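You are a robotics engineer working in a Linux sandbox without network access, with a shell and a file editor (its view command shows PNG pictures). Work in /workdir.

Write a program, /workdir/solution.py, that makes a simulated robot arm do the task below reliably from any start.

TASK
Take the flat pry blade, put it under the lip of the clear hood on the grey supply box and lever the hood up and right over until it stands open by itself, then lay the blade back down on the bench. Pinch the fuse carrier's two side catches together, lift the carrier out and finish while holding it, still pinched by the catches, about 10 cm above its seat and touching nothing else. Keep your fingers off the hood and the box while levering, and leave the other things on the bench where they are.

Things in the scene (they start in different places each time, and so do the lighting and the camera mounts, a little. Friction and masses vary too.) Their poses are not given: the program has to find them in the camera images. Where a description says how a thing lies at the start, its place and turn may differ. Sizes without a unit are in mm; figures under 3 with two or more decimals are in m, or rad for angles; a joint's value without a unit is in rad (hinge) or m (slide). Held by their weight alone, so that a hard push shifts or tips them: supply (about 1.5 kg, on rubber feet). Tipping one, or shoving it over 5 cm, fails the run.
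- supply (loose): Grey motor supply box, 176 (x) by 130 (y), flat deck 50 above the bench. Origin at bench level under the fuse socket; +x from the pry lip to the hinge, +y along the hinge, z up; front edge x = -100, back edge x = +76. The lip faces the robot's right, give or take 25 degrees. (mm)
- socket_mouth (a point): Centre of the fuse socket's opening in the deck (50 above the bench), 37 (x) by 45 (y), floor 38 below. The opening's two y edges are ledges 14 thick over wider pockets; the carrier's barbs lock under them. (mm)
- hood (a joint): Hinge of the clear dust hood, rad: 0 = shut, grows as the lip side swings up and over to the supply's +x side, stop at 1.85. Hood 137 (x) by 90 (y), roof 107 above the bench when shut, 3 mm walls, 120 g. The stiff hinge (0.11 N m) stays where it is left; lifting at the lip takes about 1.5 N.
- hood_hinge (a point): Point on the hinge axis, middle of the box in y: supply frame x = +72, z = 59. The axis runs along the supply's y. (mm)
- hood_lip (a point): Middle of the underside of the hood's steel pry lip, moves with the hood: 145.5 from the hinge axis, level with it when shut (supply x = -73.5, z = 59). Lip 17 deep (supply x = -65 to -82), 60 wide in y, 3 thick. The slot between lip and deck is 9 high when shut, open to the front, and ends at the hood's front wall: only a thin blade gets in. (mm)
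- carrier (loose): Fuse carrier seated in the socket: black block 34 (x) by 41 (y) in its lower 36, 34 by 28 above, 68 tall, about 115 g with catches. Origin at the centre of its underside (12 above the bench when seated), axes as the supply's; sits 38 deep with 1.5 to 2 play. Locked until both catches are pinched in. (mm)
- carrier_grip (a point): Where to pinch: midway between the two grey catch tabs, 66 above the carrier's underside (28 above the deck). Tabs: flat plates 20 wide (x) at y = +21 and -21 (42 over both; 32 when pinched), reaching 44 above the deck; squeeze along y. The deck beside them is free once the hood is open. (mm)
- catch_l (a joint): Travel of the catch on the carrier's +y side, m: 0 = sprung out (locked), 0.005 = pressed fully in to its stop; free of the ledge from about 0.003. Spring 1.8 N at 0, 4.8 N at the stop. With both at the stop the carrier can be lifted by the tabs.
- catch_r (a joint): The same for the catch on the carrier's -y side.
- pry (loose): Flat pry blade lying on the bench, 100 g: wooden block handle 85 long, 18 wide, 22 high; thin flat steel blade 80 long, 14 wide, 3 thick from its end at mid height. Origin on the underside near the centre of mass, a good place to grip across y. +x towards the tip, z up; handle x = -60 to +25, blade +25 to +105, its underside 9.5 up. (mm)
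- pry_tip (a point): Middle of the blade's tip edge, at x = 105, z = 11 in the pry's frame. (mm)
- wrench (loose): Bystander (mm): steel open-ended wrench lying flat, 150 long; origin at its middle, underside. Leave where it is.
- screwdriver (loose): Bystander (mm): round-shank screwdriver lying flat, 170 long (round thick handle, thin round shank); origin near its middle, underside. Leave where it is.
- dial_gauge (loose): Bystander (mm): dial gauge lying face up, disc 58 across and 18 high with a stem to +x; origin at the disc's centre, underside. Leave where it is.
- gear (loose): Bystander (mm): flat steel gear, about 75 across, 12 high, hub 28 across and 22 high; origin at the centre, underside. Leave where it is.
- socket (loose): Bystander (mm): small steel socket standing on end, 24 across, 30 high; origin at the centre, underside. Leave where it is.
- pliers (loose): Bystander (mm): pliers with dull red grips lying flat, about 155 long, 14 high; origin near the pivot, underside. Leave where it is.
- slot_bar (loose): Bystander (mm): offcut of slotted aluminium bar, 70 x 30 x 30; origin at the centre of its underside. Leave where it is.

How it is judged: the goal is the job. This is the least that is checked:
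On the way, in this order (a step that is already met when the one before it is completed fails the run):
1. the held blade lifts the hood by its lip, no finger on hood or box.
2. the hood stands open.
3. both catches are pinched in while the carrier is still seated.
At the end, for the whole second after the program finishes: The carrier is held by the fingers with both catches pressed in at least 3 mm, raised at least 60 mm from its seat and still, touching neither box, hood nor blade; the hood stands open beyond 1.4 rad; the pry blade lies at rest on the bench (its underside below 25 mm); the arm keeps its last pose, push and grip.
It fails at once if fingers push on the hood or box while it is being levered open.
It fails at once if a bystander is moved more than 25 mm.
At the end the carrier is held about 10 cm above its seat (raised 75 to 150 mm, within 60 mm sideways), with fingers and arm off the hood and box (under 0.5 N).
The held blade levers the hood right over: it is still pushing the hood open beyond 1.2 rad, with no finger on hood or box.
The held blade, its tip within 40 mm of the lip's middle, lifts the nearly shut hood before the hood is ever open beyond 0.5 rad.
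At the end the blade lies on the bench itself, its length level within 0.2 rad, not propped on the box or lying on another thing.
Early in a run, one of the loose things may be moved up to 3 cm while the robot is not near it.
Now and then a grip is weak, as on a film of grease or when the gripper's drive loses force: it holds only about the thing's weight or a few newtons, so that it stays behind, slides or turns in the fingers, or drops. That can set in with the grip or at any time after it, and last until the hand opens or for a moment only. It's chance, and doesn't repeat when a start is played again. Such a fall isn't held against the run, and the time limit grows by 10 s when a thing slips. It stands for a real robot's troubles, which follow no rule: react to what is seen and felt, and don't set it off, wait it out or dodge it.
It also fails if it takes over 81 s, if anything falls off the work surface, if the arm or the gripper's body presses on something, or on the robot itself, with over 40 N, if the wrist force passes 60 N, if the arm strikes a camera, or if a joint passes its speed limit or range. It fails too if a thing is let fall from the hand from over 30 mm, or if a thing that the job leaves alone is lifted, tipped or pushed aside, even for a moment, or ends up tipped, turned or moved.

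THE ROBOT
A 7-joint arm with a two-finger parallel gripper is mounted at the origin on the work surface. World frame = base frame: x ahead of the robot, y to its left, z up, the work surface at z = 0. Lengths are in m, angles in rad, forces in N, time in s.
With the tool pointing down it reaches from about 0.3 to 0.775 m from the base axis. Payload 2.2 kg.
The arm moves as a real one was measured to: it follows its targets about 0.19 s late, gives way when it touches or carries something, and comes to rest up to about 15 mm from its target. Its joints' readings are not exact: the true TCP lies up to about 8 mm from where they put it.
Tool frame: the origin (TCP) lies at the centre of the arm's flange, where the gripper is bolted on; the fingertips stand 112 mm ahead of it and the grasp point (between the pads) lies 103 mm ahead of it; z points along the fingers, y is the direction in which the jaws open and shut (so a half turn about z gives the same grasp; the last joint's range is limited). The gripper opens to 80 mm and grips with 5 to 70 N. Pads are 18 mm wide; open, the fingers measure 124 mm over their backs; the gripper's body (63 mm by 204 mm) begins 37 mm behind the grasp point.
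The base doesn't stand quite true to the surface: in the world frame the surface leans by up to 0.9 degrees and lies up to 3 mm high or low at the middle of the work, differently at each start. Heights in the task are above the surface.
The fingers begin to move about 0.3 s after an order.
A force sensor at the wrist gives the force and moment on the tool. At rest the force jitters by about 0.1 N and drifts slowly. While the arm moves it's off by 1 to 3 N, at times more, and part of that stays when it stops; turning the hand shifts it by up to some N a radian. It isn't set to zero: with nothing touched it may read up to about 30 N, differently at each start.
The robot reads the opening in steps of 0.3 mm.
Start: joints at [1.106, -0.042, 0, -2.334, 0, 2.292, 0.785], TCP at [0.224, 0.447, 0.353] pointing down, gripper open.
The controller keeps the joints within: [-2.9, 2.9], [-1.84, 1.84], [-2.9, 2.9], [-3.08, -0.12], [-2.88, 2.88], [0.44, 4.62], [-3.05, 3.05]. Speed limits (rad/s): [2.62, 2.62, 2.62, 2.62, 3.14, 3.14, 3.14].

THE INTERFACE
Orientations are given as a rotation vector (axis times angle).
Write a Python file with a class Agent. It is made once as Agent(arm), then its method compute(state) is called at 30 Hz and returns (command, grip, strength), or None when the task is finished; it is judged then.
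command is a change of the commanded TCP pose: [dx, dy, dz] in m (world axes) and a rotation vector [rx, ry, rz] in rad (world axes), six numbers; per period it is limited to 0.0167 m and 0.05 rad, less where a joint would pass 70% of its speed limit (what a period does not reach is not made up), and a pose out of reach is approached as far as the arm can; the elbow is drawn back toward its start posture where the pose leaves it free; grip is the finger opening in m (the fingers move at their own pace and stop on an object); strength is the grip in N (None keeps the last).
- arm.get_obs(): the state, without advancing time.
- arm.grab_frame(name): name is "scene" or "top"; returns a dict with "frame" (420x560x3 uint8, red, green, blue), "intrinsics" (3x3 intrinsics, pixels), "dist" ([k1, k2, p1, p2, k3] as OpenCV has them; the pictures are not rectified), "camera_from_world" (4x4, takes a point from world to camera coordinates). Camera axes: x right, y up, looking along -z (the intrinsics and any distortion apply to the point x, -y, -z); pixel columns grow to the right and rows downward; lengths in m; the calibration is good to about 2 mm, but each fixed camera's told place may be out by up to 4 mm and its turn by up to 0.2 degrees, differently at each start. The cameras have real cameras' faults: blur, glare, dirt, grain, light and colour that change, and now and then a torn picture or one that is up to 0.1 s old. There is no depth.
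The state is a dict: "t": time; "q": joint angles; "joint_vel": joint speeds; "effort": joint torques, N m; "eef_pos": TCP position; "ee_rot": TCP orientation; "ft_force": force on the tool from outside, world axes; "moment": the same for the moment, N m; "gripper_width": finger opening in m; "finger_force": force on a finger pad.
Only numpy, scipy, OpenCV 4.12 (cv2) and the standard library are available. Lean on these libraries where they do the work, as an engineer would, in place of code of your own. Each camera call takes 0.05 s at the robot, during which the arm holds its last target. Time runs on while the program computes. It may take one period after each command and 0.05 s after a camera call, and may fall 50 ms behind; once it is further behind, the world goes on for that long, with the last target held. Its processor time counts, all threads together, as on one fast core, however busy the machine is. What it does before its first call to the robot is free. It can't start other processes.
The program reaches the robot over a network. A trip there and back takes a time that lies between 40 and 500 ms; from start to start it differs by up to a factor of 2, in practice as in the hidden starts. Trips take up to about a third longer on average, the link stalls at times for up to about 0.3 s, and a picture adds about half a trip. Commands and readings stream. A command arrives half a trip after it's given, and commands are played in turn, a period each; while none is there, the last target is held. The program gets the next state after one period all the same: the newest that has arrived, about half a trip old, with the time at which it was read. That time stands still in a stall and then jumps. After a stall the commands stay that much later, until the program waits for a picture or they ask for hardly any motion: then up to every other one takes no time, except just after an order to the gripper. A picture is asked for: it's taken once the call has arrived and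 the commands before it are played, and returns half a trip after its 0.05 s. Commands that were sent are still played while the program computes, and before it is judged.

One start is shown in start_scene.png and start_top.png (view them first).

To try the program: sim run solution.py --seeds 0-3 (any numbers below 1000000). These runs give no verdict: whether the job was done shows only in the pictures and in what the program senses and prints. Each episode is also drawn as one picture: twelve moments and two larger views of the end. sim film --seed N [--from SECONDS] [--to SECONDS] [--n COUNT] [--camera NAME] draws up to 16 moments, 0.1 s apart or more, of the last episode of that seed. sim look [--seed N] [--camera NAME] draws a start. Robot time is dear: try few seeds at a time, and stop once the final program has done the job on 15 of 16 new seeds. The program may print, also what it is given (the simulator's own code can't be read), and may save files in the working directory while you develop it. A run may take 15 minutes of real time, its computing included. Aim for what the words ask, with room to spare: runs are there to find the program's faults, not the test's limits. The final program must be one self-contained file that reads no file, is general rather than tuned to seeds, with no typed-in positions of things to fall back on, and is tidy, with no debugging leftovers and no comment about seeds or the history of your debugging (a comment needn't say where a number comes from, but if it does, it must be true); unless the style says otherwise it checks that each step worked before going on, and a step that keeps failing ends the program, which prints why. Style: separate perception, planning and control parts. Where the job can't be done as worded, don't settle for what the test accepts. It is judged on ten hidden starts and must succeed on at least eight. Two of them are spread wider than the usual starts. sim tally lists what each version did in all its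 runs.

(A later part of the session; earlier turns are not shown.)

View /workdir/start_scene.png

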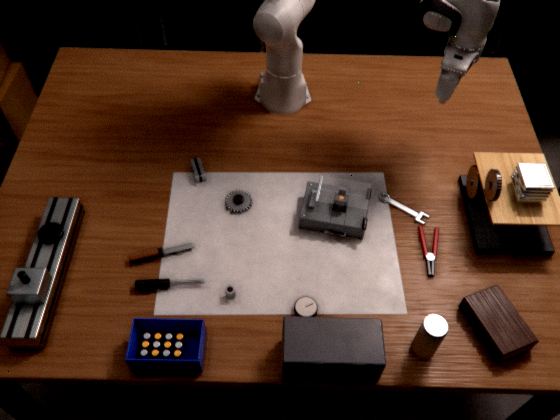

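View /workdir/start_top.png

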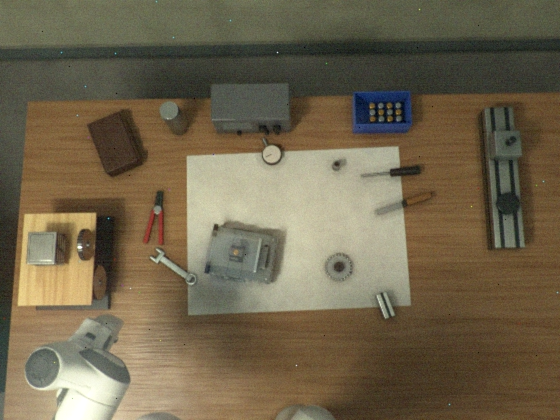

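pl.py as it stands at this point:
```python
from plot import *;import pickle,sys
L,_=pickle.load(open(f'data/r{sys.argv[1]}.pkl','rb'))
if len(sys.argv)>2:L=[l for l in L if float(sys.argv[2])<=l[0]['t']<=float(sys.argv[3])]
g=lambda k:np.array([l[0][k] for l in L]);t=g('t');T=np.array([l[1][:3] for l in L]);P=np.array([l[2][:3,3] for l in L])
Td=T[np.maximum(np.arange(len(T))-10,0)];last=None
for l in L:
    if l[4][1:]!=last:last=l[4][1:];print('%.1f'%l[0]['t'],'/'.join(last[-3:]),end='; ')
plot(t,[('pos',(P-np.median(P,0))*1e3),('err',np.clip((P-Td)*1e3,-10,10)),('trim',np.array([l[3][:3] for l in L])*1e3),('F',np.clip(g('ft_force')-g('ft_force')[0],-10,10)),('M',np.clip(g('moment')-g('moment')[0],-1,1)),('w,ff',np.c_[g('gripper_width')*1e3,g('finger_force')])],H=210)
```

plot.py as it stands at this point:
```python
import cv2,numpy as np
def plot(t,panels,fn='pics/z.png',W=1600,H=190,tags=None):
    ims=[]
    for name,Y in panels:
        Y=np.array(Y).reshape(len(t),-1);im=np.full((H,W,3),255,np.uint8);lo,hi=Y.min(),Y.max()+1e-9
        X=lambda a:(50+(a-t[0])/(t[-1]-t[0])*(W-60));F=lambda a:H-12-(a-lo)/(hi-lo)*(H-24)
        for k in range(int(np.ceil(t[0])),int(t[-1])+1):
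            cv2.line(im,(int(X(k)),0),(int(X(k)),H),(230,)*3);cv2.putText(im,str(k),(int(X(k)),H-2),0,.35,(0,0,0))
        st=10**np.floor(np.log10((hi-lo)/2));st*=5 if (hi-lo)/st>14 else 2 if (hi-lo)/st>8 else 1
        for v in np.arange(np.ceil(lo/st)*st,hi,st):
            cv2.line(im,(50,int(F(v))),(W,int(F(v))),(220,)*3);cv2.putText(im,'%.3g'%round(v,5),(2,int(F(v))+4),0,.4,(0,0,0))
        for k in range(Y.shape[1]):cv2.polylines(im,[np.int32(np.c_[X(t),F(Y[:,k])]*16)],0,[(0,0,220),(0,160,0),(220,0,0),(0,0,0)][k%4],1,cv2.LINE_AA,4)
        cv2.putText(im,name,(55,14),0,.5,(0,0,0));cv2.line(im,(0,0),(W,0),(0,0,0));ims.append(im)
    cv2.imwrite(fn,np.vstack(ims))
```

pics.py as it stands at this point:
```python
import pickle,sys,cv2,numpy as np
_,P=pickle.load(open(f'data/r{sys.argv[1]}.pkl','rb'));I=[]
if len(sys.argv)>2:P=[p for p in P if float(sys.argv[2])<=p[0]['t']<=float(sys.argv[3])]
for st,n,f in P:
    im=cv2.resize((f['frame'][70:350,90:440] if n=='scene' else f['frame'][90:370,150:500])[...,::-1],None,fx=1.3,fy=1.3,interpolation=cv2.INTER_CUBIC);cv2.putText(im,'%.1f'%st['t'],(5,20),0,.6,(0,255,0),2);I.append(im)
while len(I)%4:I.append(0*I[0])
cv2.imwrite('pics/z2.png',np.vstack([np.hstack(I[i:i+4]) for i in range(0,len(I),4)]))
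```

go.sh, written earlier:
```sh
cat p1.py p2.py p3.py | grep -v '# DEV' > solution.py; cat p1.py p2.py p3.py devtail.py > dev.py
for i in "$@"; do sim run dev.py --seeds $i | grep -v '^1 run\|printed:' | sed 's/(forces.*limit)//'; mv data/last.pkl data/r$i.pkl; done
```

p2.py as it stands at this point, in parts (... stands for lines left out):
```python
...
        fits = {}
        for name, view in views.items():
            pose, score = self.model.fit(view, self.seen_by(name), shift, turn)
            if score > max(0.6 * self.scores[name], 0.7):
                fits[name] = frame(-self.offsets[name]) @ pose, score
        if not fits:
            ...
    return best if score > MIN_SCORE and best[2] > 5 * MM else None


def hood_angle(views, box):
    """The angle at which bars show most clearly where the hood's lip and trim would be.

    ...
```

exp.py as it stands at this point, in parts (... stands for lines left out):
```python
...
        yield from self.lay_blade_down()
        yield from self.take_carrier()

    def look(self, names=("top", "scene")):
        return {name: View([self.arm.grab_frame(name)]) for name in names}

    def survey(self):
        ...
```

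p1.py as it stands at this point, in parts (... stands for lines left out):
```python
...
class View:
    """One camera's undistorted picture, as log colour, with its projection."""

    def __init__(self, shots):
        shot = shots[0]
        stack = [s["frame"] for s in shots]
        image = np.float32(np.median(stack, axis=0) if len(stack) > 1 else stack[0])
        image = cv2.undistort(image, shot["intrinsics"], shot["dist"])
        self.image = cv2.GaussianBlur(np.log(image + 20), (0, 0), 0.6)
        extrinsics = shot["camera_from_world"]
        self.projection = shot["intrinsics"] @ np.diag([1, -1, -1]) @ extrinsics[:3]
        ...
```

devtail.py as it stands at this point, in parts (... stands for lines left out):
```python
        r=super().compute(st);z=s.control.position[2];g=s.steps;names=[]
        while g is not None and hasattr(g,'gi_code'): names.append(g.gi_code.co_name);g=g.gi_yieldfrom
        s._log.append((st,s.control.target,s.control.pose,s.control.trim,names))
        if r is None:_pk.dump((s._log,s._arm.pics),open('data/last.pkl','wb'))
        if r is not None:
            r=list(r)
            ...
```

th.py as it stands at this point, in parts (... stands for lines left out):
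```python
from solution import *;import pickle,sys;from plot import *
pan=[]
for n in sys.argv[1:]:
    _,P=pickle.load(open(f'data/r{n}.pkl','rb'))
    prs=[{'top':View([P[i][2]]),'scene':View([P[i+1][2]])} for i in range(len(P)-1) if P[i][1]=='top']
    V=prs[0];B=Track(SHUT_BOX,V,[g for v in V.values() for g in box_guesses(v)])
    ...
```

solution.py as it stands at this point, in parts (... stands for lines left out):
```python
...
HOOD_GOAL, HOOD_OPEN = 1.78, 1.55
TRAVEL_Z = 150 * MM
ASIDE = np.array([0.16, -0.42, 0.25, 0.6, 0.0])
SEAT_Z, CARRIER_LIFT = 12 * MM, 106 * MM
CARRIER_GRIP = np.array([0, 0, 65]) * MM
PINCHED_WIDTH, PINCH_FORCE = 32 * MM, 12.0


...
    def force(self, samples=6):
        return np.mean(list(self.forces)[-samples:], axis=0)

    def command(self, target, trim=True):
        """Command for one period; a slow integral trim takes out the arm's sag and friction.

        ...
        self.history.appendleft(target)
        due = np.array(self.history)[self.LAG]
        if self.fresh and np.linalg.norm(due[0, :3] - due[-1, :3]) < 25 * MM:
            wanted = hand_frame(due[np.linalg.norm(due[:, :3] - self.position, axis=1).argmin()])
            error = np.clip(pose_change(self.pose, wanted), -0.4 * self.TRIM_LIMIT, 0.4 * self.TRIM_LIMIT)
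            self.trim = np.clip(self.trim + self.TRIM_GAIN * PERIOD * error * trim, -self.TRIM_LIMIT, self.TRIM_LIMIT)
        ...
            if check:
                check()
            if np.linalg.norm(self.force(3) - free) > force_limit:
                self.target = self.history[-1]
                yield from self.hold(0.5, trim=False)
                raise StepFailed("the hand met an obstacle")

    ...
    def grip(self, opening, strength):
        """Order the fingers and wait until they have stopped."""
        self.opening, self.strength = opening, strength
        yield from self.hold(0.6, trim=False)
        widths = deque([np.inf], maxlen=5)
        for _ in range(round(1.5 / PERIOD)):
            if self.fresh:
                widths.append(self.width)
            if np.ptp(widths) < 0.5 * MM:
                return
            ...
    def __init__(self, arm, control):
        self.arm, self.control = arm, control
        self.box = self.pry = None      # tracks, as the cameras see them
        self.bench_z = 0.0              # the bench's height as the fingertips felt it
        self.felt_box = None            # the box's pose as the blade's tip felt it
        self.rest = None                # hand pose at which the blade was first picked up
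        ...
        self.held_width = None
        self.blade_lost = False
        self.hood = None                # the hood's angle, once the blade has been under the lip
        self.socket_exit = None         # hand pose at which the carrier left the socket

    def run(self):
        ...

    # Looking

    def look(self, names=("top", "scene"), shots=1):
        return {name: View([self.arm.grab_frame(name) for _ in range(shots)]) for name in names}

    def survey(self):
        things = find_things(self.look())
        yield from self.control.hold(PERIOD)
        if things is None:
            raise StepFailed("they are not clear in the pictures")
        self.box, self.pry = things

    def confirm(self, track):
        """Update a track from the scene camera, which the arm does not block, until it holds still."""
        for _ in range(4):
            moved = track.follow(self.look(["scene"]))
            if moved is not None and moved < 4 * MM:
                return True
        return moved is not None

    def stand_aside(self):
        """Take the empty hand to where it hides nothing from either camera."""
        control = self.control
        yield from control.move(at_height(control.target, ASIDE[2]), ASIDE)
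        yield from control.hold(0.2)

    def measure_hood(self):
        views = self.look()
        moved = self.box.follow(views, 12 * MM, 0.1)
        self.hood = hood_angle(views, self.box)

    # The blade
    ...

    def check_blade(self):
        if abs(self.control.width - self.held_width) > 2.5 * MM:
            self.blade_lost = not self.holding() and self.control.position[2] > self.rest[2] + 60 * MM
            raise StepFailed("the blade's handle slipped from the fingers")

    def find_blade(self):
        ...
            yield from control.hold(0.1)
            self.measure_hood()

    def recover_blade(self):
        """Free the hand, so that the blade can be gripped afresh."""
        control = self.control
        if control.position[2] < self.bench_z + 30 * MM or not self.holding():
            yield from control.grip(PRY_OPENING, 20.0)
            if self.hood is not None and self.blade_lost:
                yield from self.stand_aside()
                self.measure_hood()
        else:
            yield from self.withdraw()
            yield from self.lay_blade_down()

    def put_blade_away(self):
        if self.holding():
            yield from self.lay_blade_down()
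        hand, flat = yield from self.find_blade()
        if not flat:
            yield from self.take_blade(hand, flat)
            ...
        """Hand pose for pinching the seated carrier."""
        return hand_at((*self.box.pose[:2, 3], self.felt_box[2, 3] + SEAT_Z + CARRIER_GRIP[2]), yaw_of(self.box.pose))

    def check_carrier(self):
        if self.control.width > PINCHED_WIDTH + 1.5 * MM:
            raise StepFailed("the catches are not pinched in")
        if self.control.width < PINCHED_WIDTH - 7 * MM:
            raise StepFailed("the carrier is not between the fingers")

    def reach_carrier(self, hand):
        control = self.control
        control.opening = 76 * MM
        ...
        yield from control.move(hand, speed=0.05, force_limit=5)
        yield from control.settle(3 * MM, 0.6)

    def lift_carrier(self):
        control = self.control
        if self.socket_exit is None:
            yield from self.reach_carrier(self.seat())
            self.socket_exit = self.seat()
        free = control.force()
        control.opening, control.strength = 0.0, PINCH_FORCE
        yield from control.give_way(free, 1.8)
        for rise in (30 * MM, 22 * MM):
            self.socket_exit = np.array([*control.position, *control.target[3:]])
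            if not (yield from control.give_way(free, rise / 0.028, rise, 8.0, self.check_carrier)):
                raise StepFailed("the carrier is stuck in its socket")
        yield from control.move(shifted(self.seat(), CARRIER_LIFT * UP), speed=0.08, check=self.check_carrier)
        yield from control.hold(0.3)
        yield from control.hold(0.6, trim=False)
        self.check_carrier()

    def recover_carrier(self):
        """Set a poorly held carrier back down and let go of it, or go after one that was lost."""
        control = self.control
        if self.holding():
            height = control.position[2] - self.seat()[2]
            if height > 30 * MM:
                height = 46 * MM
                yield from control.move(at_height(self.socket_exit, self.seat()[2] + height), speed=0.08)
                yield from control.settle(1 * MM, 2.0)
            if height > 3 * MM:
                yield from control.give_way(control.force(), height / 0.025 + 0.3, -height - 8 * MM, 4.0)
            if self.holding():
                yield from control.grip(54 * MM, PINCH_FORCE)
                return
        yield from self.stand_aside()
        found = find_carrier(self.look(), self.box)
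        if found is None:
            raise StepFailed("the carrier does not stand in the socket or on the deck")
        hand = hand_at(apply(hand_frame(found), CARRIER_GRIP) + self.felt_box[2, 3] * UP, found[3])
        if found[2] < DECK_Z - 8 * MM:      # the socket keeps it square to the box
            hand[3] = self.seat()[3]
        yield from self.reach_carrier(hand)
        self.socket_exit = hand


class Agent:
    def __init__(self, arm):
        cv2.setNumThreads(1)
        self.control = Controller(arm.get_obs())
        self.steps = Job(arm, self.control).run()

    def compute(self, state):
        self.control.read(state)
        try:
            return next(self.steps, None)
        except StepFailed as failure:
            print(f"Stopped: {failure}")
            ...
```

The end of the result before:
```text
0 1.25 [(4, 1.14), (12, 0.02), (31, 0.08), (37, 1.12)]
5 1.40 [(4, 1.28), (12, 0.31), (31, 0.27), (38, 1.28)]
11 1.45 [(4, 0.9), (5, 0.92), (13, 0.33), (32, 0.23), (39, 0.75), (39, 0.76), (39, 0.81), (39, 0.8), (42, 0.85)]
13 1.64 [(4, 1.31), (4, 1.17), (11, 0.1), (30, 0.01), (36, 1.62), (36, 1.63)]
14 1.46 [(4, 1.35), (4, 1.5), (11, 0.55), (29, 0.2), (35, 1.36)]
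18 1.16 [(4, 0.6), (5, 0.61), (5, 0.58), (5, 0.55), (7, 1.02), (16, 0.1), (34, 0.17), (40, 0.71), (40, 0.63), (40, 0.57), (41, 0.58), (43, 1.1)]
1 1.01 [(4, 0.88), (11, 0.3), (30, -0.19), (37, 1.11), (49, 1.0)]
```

```bash
cd /workdir; sed -i 's/max(0.6 \* self.scores\[name\], 0.7)/max(0.5 * self.scores[name], 0.6)/' p2.py
python3 - <<'E'
s=open('p3.py').read()
s=s.replace('''        for _ in range(4):
            moved''','''        seen = False
        for _ in range(3):
            moved''').replace('''            if moved is not None and moved < 4 * MM:
                return True
        return moved is not None''','''            if moved is not None:
                seen = True
                if moved < 5 * MM:
                    break
        return seen''')
open('p3.py','w').write(s)
E
echo "[dict(when=\"'feel_wall' in names\",str=5),dict(when=\"'lift_carrier' in names and z>.10\",open=.05,dur=.5)]" > faults.txt; sh go.sh 3
echo "[dict(when=\"names[-2:]==['open_hood','move'] and z>.13\",str=5),dict(when=\"'lift_carrier' in names and z>.15\",open=.05,dur=.5)]" > faults.txt; sh go.sh 6
echo "[dict(when=\"'enter_slot' in names and z<.075\",open=.024,dur=.5),dict(when=\"'lift_carrier' in names and z>.15\",open=.034)]" > faults.txt; sh go.sh 17
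```

```text
seed 3: ran (88.5 s, 0.71 s of it while the program computed)
  peaks : {'wrist_N': 20.6, 'joint_speed': 0.42}
    confirm 0.022454453901175172
    confirm 0.0003674999999999651
    bench 0.0017126432539923478 [ 0.1036 -0.      0.0001] 0.017641 69.74690794944763 9.6583
    INJECT {'when': "'feel_wall' in names", 'str': 5, 't0': 10.5}
    confirm 0.0007751532106621844
    wall [-0.063   0.0004  0.0819] 14.8917
    deck [-0.0884  0.0014  0.0366] 19.75
    19.8 s, trying to open the hood: the blade did not meet the deck
    down [ 0.0022 -0.0006 -0.0002] 25.1917
    confirm 0.0038913437589089724
    bench 0.0017126432539923478 [ 0.1037 -0.      0.001 ] 0.017641 69.77157711982727 32.5583
    confirm 0.0
    wall [-0.0629  0.0007  0.0817] 38.075
    deck [-0.0903 -0.0008  0.0503] 41.7167
    slot [-0.0655 -0.0007  0.0528] 43.725
    hood 1.73 0.000964453529062036
    down [ 0.0038 -0.0014 -0.0028] 56.3667
    confirm 0.0040564185250045745
    pinch 0.030199 11.779035776853561 [ 0.0022  0.0004 -0.0011] 64.75
    INJECT {'when': "'lift_carrier' in names and z>.10", 'open': 0.05, 'dur': 0.5, 't0': 66.5167}
    67.1 s, trying to lift the carrier: the catches are not pinched in
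    72.0 s, trying to lift the carrier: the hand met an obstacle
    carrier [ 0.5705  0.0054  0.0343  1.6462 -0.05  ] [0.575  0.0015 0.0776 1.6362 0.    ]
    pinch 0.031096 11.474900257308036 [-0.003   0.0009  0.0216] 83.625
    end 0.030797 11.473429474281147 [ 0.026  -0.0623 -1.3296] [-0.002  -0.0003  0.1083]
    Done after 87.1 s: hood at 1.73 rad, blade down, carrier held.
seed 3 drawn, picture: /workdir/pics/film_35_3.png
seed 6: stopped at 81.00 s: out of time (81.0 s, 0.5 s of it while the program computed)
  peaks : {'wrist_N': 9.63, 'joint_speed': 0.5}
    confirm 0.025229001169289306
    confirm 0.0008217549817311442
    bench 0.006892550891978218 [ 0.1036  0.     -0.0006] 0.017641 69.90071654319763 11.15
    confirm 0.0003674999999999651
    wall [-0.0594 -0.0009  0.0812] 18.625
    deck [-0.0898 -0.0009  0.0509] 21.7833
    slot [-0.0652  0.0012  0.0528] 23.85
    INJECT {'when': "names[-2:]==['open_hood','move'] and z>.13", 'str': 5, 't0': 25.75}
    hood 1.23 0.002174505030939659
    hood 1.23 0.0001885389897143293
    33.1 s, trying to open the hood: the hood stands at only 1.23 rad
    hood 1.23 0.00020871910833944422
    down [ 0.0034 -0.0034  0.003 ] 39.0917
    confirm 0.006381618623045545
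    confirm 0.003700792144933322
    bench 0.006892550891978218 [ 0.1049 -0.      0.0009] 0.017641 69.89916443824768 46.7833
    hood 1.47 0.0013536970610001212
    hood 1.47 0.0011025970748558091
    59.4 s, trying to open the hood: the hood stands at only 1.47 rad
    hood 1.47 0.0006355501013695565
    down [ 0.002  -0.0015 -0.0013] 65.6833
    confirm 0.003653677941472147
    bench 0.006892550891978218 [0.1033 0.     0.0011] 0.017641 69.91980314254761 73.2417
seed 6 drawn, picture: /workdir/pics/film_36_6.png
seed 17: stopped at 81.00 s: out of time (81.0 s, 0.91 s of it while the program computed)
  peaks : {'wrist_N': 9.78, 'joint_speed': 0.44}
    confirm 5.551115123125783e-17
    bench 0.00217341477913998 [ 0.1039 -0.      0.0015] 0.017641 69.99040246009827 10.5583
    confirm 0.00036749999999999283
    wall [-0.0589 -0.0016  0.0813] 16.7417
    INJECT {'when': "'enter_slot' in names and z<.075", 'open': 0.024, 'dur': 0.5, 't0': 19.2833}
    19.8 s, trying to open the hood: the blade's handle slipped from the fingers
    down [ 0.0001  0.0002 -0.0022] 25.4833
    fallen [ 0.5532 -0.0611  0.0138  1.4163 -0.3125]
    bench 0.00217341477913998 [ 0.1023 -0.     -0.    ] 0.017641 69.19791382737458 36.6417
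    confirm 1.1102230246251565e-16
    wall [-0.062  -0.0016  0.0808] 42.7
    deck [-0.0901 -0.0021  0.0509] 45.6833
    slot [-0.0647 -0.0016  0.0541] 48.0417
    hood 1.77 0.0010499999999999676
    down [ 0.0035 -0.0011 -0.0021] 61.275
    confirm 0.003722917202947069
    pinch 0.031096 11.518846359103918 [ 0.0048 -0.0002  0.0015] 70.025
    INJECT {'when': "'lift_carrier' in names and z>.15", 'open': 0.034, 't0': 72.7083}
    73.7 s, trying to lift the carrier: the catches are not pinched in
    pinch 0.000598 0.0 [0.0117 0.0004 0.0377] 79.5417
    79.5 s, trying to lift the carrier: the carrier is not between the fingers
seed 17 drawn, picture: /workdir/pics/film_37_17.png
mv: cannot stat 'data/last.pkl': No such file or directory
mv: cannot stat 'data/last.pkl': No such file or directory
```

```bash
cd /workdir; a=$(sim film --seed 6 --from 47 --to 58.5 --n 16 | grep -o '/workdir.*png'); cp $a pics/a.png; a=$(sim film --seed 3 --from 66 --to 84 --n 16 | grep -o '/workdir.*png'); cp $a pics/b.png; python3 pl.py 3 60 90
```

View /workdir/pics/a.png

View /workdir/pics/b.png

View /workdir/pics/z.png

```text
60.0 lift_carrier/reach_carrier/move; 60.5 reach_carrier/settle/hold; 60.8 lift_carrier/reach_carrier/settle; 61.5 lift_carrier/reach_carrier/move; 62.6 reach_carrier/settle/hold; 63.0 retry/lift_carrier/give_way; 66.6 retry/lift_carrier/move; 67.1 retry/recover_carrier/move; 67.8 recover_carrier/settle/hold; 68.1 retry/recover_carrier/settle; 70.1 retry/recover_carrier/give_way; 70.7 recover_carrier/stand_aside/move; 71.5 stand_aside/move/hold; 72.0 recover_carrier/stand_aside/move; 74.7 recover_carrier/stand_aside/hold; 74.8 recover_carrier/reach_carrier/move; 78.0 reach_carrier/settle/hold; 78.3 recover_carrier/reach_carrier/settle; 79.8 recover_carrier/reach_carrier/move; 80.9 reach_carrier/settle/hold; 81.2 recover_carrier/reach_carrier/settle; 81.8 retry/lift_carrier/give_way; 85.5 retry/lift_carrier/move; 86.2 retry/lift_carrier/hold; 87.1 ;
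```

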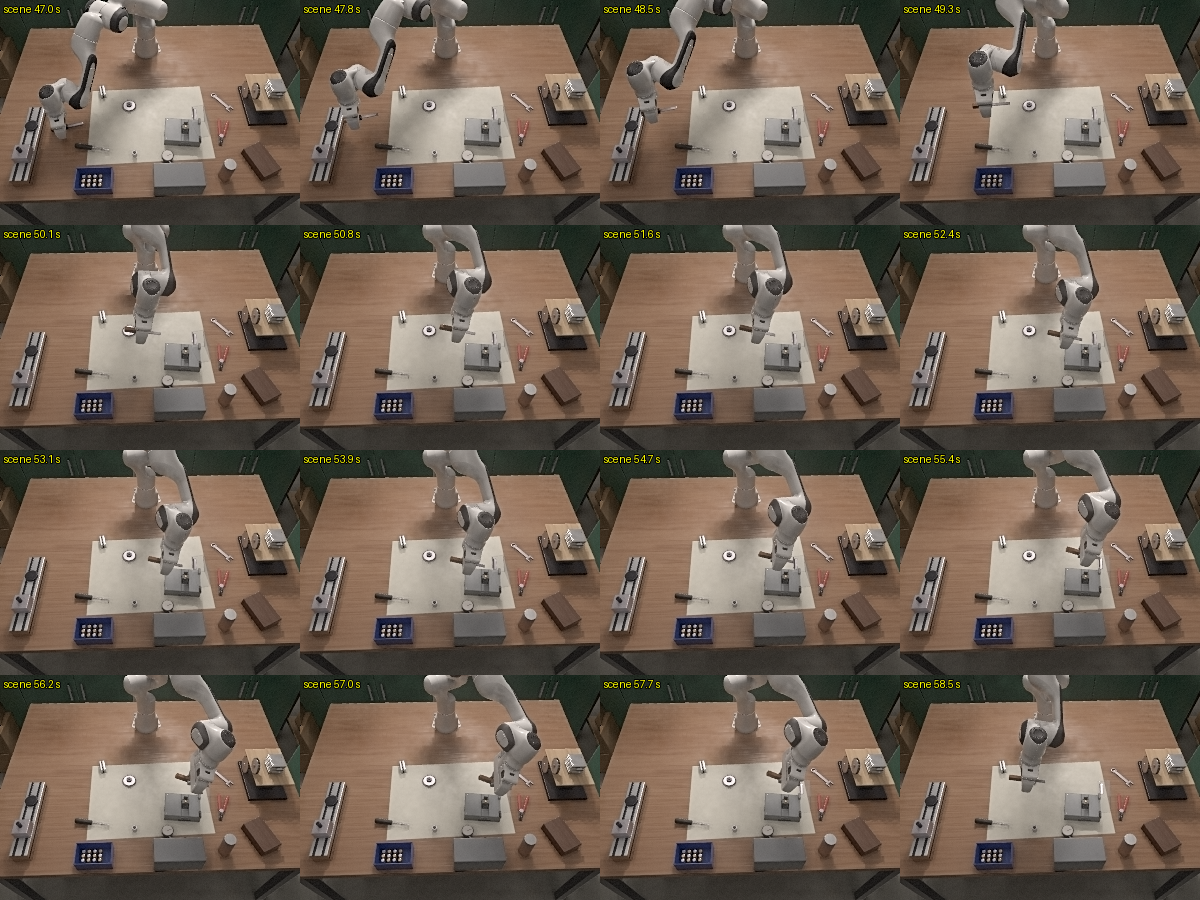

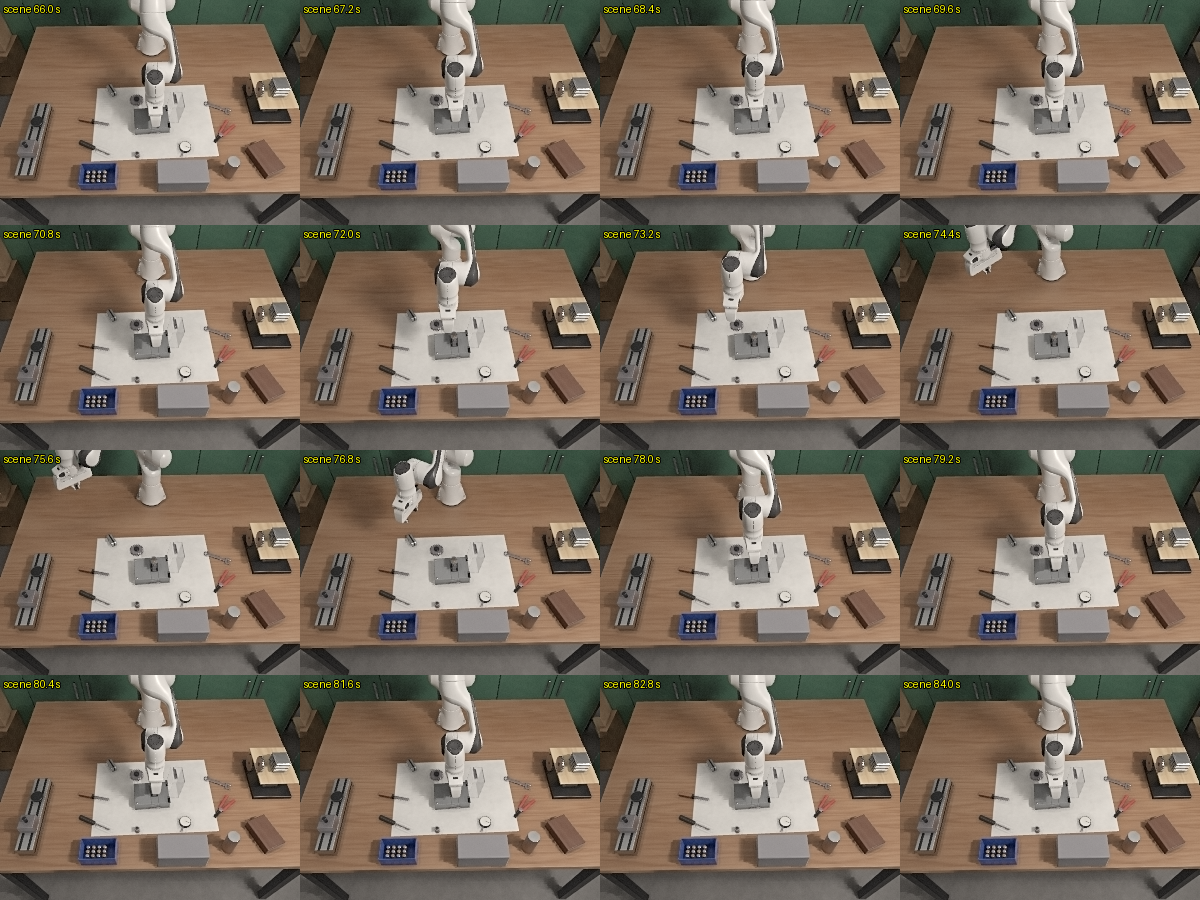

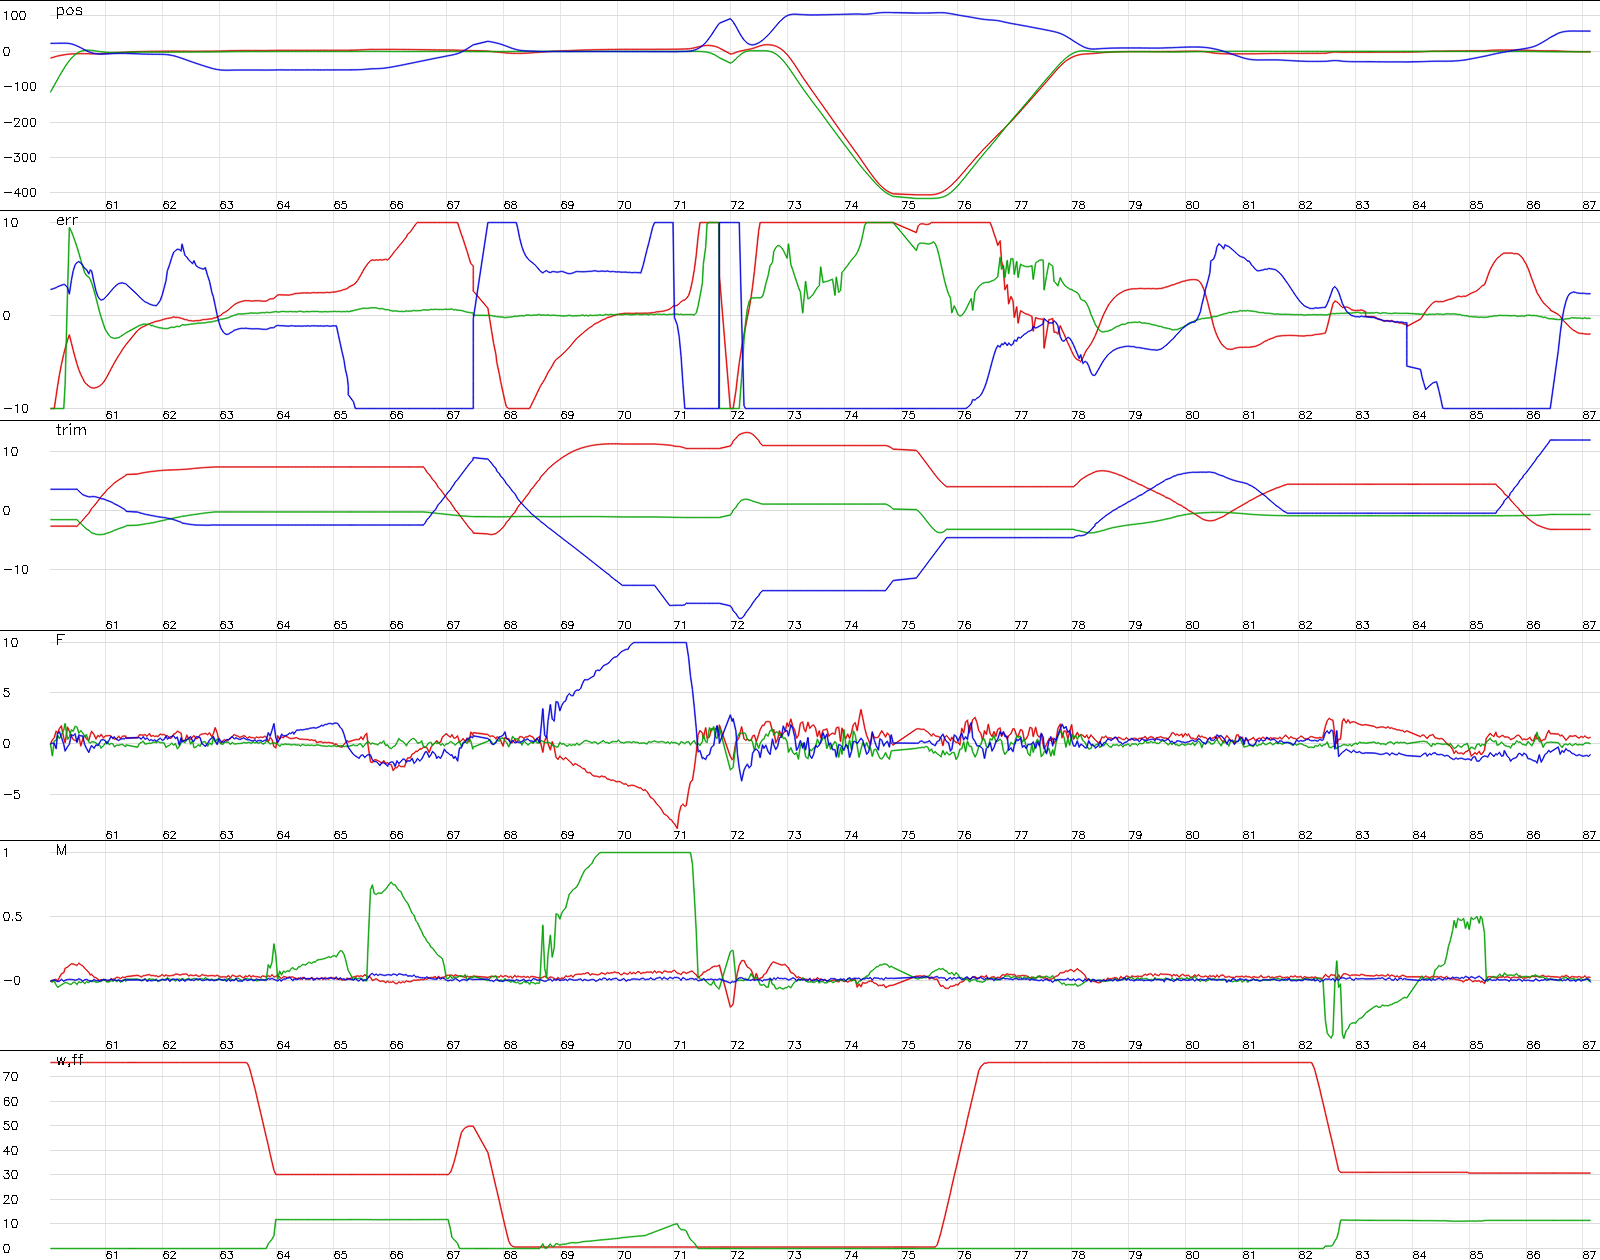

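```bash
cd /workdir; python3 - <<'E'
def rep(a,b):
    global s
    assert a in s,a
    s=s.replace(a,b)
s=open('p2.py').read()
s=s[:s.index('def hood_angle')]+'''HOOD_ANGLES = np.arange(0, 1.88, 0.01)
# Radius, rise, half width, places along y (all mm) and weight. The trim is sampled mostly beyond
# the lip's length, so that the lip cannot pass for it.
HOOD_BARS = ((144, 2, 12, (-26, -20, -13, -6, 0, 6, 13, 20, 26), 1.0),
             (134, 47, 8, (-42, -39, -36, -15, 0, 15, 36, 39, 42), 0.7))


def hood_evidence(views, box):
    """For each of HOOD_ANGLES, how clearly bars show where the hood's lip and trim would be."""
    cos, sin = np.cos(HOOD_ANGLES), np.sin(HOOD_ANGLES)
    evidence = 0
    for radius, rise, half_width, ys, weight in HOOD_BARS:
        bars = flat_frames((72 - radius * cos + rise * sin) * MM, 0, (59 + radius * sin + rise * cos) * MM, 0)
        grid = np.array(list(product(np.linspace(-half_width, half_width, 9), ys, [0]))) * MM
        for name, view in views.items():
            patch = view.sample(box.seen_by(name) @ bars, grid).reshape(len(bars), 9, len(ys), 3)
            patch = np.concatenate([patch, -patch], axis=3)         # light bars and dark bars
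            flanks = np.maximum(patch[:, :2].min(axis=1), patch[:, -2:].min(axis=1))
            strength = np.percentile(patch[:, 2:-2] - flanks[:, None], 25, axis=2).max(axis=(1, 2))
            evidence = evidence + weight * np.arcsinh(strength.clip(0) / 0.05)
    return uniform_filter1d(evidence, 7)


def hood_angle(evidence, evidence_when_shut):
    """The likeliest angle; only rough below 0.6 rad, where the bars move along the lines of sight."""
    clutter = evidence_when_shut * np.interp(HOOD_ANGLES, (0.5, 0.7), (0, 0.6))
    return HOOD_ANGLES[np.argmax(evidence - clutter)]


'''
open('p2.py','w').write(s)
s=open('p3.py').read()
rep('''    def look(self, names=("top", "scene"), shots=1):
        return {name: View([self.arm.grab_frame(name) for _ in range(shots)]) for name in names}''','''    def look(self, names=("top", "scene")):
        return {name: View(self.arm.grab_frame(name)) for name in names}''')
rep("        things = find_things(self.look())\n","        views = self.look()\n        things = find_things(views)\n")
rep("        self.box, self.pry = things\n","        self.box, self.pry = things\n        self.evidence_when_shut = hood_evidence(views, self.box)\n")
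rep("hood_angle(views, self.box)","hood_angle(hood_evidence(views, self.box), self.evidence_when_shut)")
rep("        self.bench_z = 0.0  ","        self.evidence_when_shut = None\n        self.bench_z = 0.0  ")
rep('''                self.target = self.history[-1]
''','''                self.target = self.nearest(np.array(self.history))
''')
rep("hand_frame(due[np.linalg.norm(due[:, :3] - self.position, axis=1).argmin()])","hand_frame(self.nearest(due))")
rep('''    def command(''','''    def nearest(self, hands):
        return hands[np.linalg.norm(hands[:, :3] - self.position, axis=1).argmin()]

    def command(''')
rep('''        yield from self.hold(0.6, trim=False)
        widths''','''        yield from self.hold(0.6, trim=False)
        yield from self.await_fingers()

    def await_fingers(self):
        widths''')
rep('''            self.blade_lost = not self.holding() and self.control.position[2] > self.rest[2] + 60 * MM
''','')
rep('''    def stand_aside(self):
        """Take the empty hand to where it hides nothing from either camera."""
        control = self.control
        yield from control.move(at_height(control.target, ASIDE[2]), ASIDE)''','''    def stand_aside(self, hand=ASIDE):
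        """Take the empty hand up and out of the cameras' way."""
        control = self.control
        yield from control.move(at_height(control.target, max(control.target[2], hand[2])), hand)''')
a=s.index("    def recover_blade");b=s.index("    def put_blade_away")
s=s[:a]+'''    def recover_blade(self):
        """Free the hand, so that the blade can be gripped afresh."""
        control = self.control
        yield from control.await_fingers()
        if self.holding() and control.position[2] > self.bench_z + 30 * MM and self.rest is not None:
            yield from self.withdraw()
            yield from self.lay_blade_down()
            return
        if np.linalg.norm(control.position[:2] - self.pry.pose[:2, 3]) > 60 * MM:
            self.blade_lost = True
        yield from control.grip(PRY_OPENING, 20.0)
        if self.hood is not None and self.blade_lost:
            yield from self.stand_aside()
            self.measure_hood()

'''+s[b:]
a=s.index("    def check_carrier");b=s.index("    def reach_carrier")
s=s[:a]+'''    def pinched(self):
        return -7 * MM < self.control.width - PINCHED_WIDTH < 1.5 * MM

    def check_carrier(self):
        if not self.pinched():
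            raise StepFailed(f"the catches are not pinched (fingers {self.control.width / MM:.0f} mm apart)")

'''+s[b:]
a=s.index("    def lift_carrier");b=s.index("class Agent")
s=s[:a]+'''    def lift_carrier(self):
        control, seat = self.control, self.seat()
        if self.in_socket is None:
            yield from self.reach_carrier(seat)
        if not self.holding():
            free = control.force()
            control.opening, control.strength = 0.0, PINCH_FORCE
            yield from control.give_way(free, 1.7)
            yield from control.await_fingers()
            print('pinch', control.width, control.finger_force, control.position - self.seat()[:3], control.time)  # DEV
            self.in_socket = np.array([*control.position, *control.target[3:]])
            rise = max(seat[2] + SOCKET_CLEARED + 10 * MM - control.position[2], 10 * MM)
            if not (yield from control.give_way(free, rise / 0.028, rise, 8.0, self.check_carrier)):
                raise StepFailed("the carrier is stuck in its socket")
        yield from control.move(at_height(self.in_socket, seat[2] + CARRIER_LIFT), speed=0.08, check=self.check_carrier)
        yield from control.hold(0.3)
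        yield from control.hold(0.8, trim=False)
        self.check_carrier()
        if abs(control.position[2] - seat[2] - CARRIER_LIFT) > 15 * MM:
            raise StepFailed("the hand did not reach its final height")
        print('end', control.width, control.finger_force, control.position - self.seat()[:3])  # DEV

    def recover_carrier(self):
        """Set a poorly held carrier back down, and bring the open fingers round it again."""
        control, seat = self.control, self.seat()
        yield from control.await_fingers()
        if self.holding() and control.position[2] > seat[2] + SOCKET_CLEARED:
            if self.pinched():
                return
            yield from control.move(at_height(self.in_socket, seat[2] + SOCKET_CLEARED + 15 * MM), speed=0.06)
            yield from control.settle(1.5 * MM)
        depth = control.target[2] - seat[2] + 5 * MM
        if self.holding() and depth > 10 * MM:
            yield from control.give_way(control.force(), depth / 0.028, -depth, 4.0)
        yield from control.grip(60 * MM, PINCH_FORCE)
        if np.linalg.norm(control.position - seat[:3]) < 10 * MM:
            yield from control.move(seat, speed=0.03)
            yield from control.settle(3 * MM)
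            return
        yield from self.stand_aside(out_of_sight_line(at_height(seat, 200 * MM), self.box.pose))
        found = find_carrier(self.look(), self.box)
        print('carrier', found, self.seat())  # DEV
        if found is None:
            raise StepFailed("the carrier does not stand in the socket or on the deck")
        hand = hand_at(apply(hand_frame(found), CARRIER_GRIP) + self.felt_box[2, 3] * UP, found[3])
        if found[2] < DECK_Z - 8 * MM:      # the socket keeps it square to the box
            hand[3] = seat[3]
        yield from self.reach_carrier(hand)
        self.in_socket = hand


'''+s[b:]
rep("self.socket_exit = None         # hand pose at which the carrier left the socket","self.in_socket = None           # hand pose at which the carrier was pinched")
rep("SEAT_Z, CARRIER_LIFT = 12 * MM, 106 * MM","SEAT_Z, SOCKET_CLEARED, CARRIER_LIFT = 12 * MM, 44 * MM, 105 * MM")
rep("32 * MM, 12.0","32 * MM, 16.0")
open('p3.py','w').write(s)
s=open('p1.py').read()
a=s.index("    def __init__(self, shots)");b=s.index('        self.image = cv2.Gauss')
s=s[:a]+'''    def __init__(self, shot):
        image = cv2.undistort(np.float32(shot["frame"]), shot["intrinsics"], shot["dist"])
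'''+s[b:]
open('p1.py','w').write(s)
s=open('devtail.py').read()
rep("if r is None:_pk","if r is None or 80.5<st['t']<80.58:_pk")
open('devtail.py','w').write(s)
E
cat > th.py <<'E'
from solution import *;import pickle,sys;from plot import *
for n in sys.argv[1:]:
    _,P=pickle.load(open(f'data/r{n}.pkl','rb'))
    prs=[{'top':View(P[i][2]),'scene':View(P[i+1][2])} for i in range(len(P)-1) if P[i][1]=='top']
    B,p=find_things(prs[0]);e0=hood_evidence(prs[0],B);B.model=BARE_BOX;o=[]
    for V in prs:
        B.follow(V);e=hood_evidence(V,B);a=hood_angle(e,e0);e=e-e0*np.interp(HOOD_ANGLES,(.5,.7),(0,.6));m=abs(HOOD_ANGLES-a)>.2
        o.append('%.2f(%.1f vs %.1f@%.2f)'%(a,e.max(),e[m].max(),HOOD_ANGLES[m][e[m].argmax()]))
    print(n,'%.2f %.2f'%(B.score,p.score),*o)
E
sh go.sh; python3 th.py h2 h21 1 0 5 11 13 14 18 3
python3 - <<'E'
from solution import *;import pickle
d=pickle.load(open('data/s1.pkl','rb'))
cv2.imwrite('pics/z.png',cv2.resize(np.hstack([d[n][0]['frame'][...,::-1] for n in('top','scene')]),None,fx=1.5,fy=1.5))
E
echo "[dict(when=\"names[-2:]==['open_hood','move'] and z>.13\",str=5)]" > faults.txt; sh go.sh 6; python3 th.py 6; python3 pics.py 6 30 62
```

View /workdir/pics/z2.png

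View /workdir/pics/z.png

```text
h2 2.08 1.56 0.47(4.3 vs 2.6@0.23) 0.37(7.9 vs 4.1@0.74) 0.77(7.0 vs 3.4@1.06) 1.13(7.7 vs 3.6@1.47) 1.50(6.4 vs 1.6@1.75) 1.82(6.3 vs 0.8@0.78)
h21 1.77 1.22 0.19(4.3 vs 2.2@0.47) 0.39(7.0 vs 3.0@0.60) 0.72(9.3 vs 5.9@1.05) 1.08(8.6 vs 3.1@1.42) 1.40(6.6 vs 3.8@1.73) 1.79(6.2 vs 1.1@0.87)
1 1.87 1.29 0.03(4.6 vs 4.3@0.36) 1.77(4.8 vs 2.5@0.85) 1.78(8.5 vs 0.6@0.90) 1.59(3.0 vs 2.5@0.31)
0 1.71 1.52 0.10(4.3 vs 2.9@0.31) 1.87(4.1 vs 1.0@0.77)
5 1.99 1.64 0.18(3.9 vs 1.9@0.39) 1.87(6.4 vs 1.7@1.67)
11 1.49 0.99 0.00(4.7 vs 3.4@0.21) 1.82(6.9 vs 0.5@1.38) 1.82(6.3 vs 0.4@0.83)
13 2.06 1.66 0.07(2.5 vs 2.5@0.34) 1.87(8.4 vs 0.6@1.64)
14 1.94 1.37 0.09(5.8 vs 3.4@0.30) 1.85(7.2 vs 0.4@1.52)
18 1.95 1.52 0.00(5.9 vs 4.4@0.25) 0.00(6.6 vs 4.8@0.21) 1.81(7.8 vs 1.0@1.38) 1.81(7.9 vs 0.8@1.37)
3 1.99 1.20 0.17(3.5 vs 2.6@0.38) 1.73(7.6 vs 0.7@1.47) 1.73(7.5 vs 0.5@1.47)
seed 6: stopped at 91.01 s: out of time (91.01 s, 0.83 s of it while the program computed)
  peaks : {'wrist_N': 11.4, 'joint_speed': 0.5}
    confirm 0.025229001169289306
    confirm 0.0
    bench 0.006917085215167547 [ 0.1045 -0.      0.0003] 0.017641 69.79235887527466 11.35
    confirm 2.7755575615628914e-17
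    wall [-0.0602  0.0007  0.0809] 19.0333
    deck [-0.09    0.0012  0.0512] 22.9
    slot [-0.0655 -0.0014  0.052 ] 25.0
    INJECT {'when': "names[-2:]==['open_hood','move'] and z>.13", 'str': 5, 't0': 26.9333}
    hood 1.21 0.0025900610781151526
    hood 1.21 7.046202884381344e-05
    34.2 s, trying to open the hood: the hood stands at only 1.21 rad
    hood 1.21 9.321842989843781e-05
    down [ 0.0022 -0.0022  0.0023] 40.675
    confirm 0.004749821707180168
    bench 0.006917085215167547 [ 0.1045 -0.      0.0009] 0.017641 69.90767240524292 48.3083
    hood 1.51 0.00011346110560938897
    hood 1.51 0.0002353466171665576
    60.7 s, trying to open the hood: the hood stands at only 1.51 rad
    hood 1.51 0.0003948198947267809
    down [ 0.0024 -0.0018 -0.0016] 67.2917
    confirm 0.003633631964027128
    bench 0.006917085215167547 [ 0.1051 -0.      0.0012] 0.017641 69.90026235580444 75.3417
    76.0 s, trying to open the hood: the blade's handle slipped from the fingers
    confirm 0.010215000000000085
    confirm 0.0005197234841719846
    bench 0.006917085215167547 [ 0.1043 -0.      0.0013] 0.017641 69.86149549484253 85.125
seed 6 drawn, picture: /workdir/pics/film_38_6.png
6 2.02 1.74 0.00(6.1 vs 3.8@0.21) 1.22(6.0 vs 2.3@1.67) 1.21(5.8 vs 2.0@1.69) 1.21(5.9 vs 2.0@1.67) 1.51(4.5 vs 0.9@1.79) 1.51(4.6 vs 1.0@1.79) 1.51(4.8 vs 1.1@0.92)
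```

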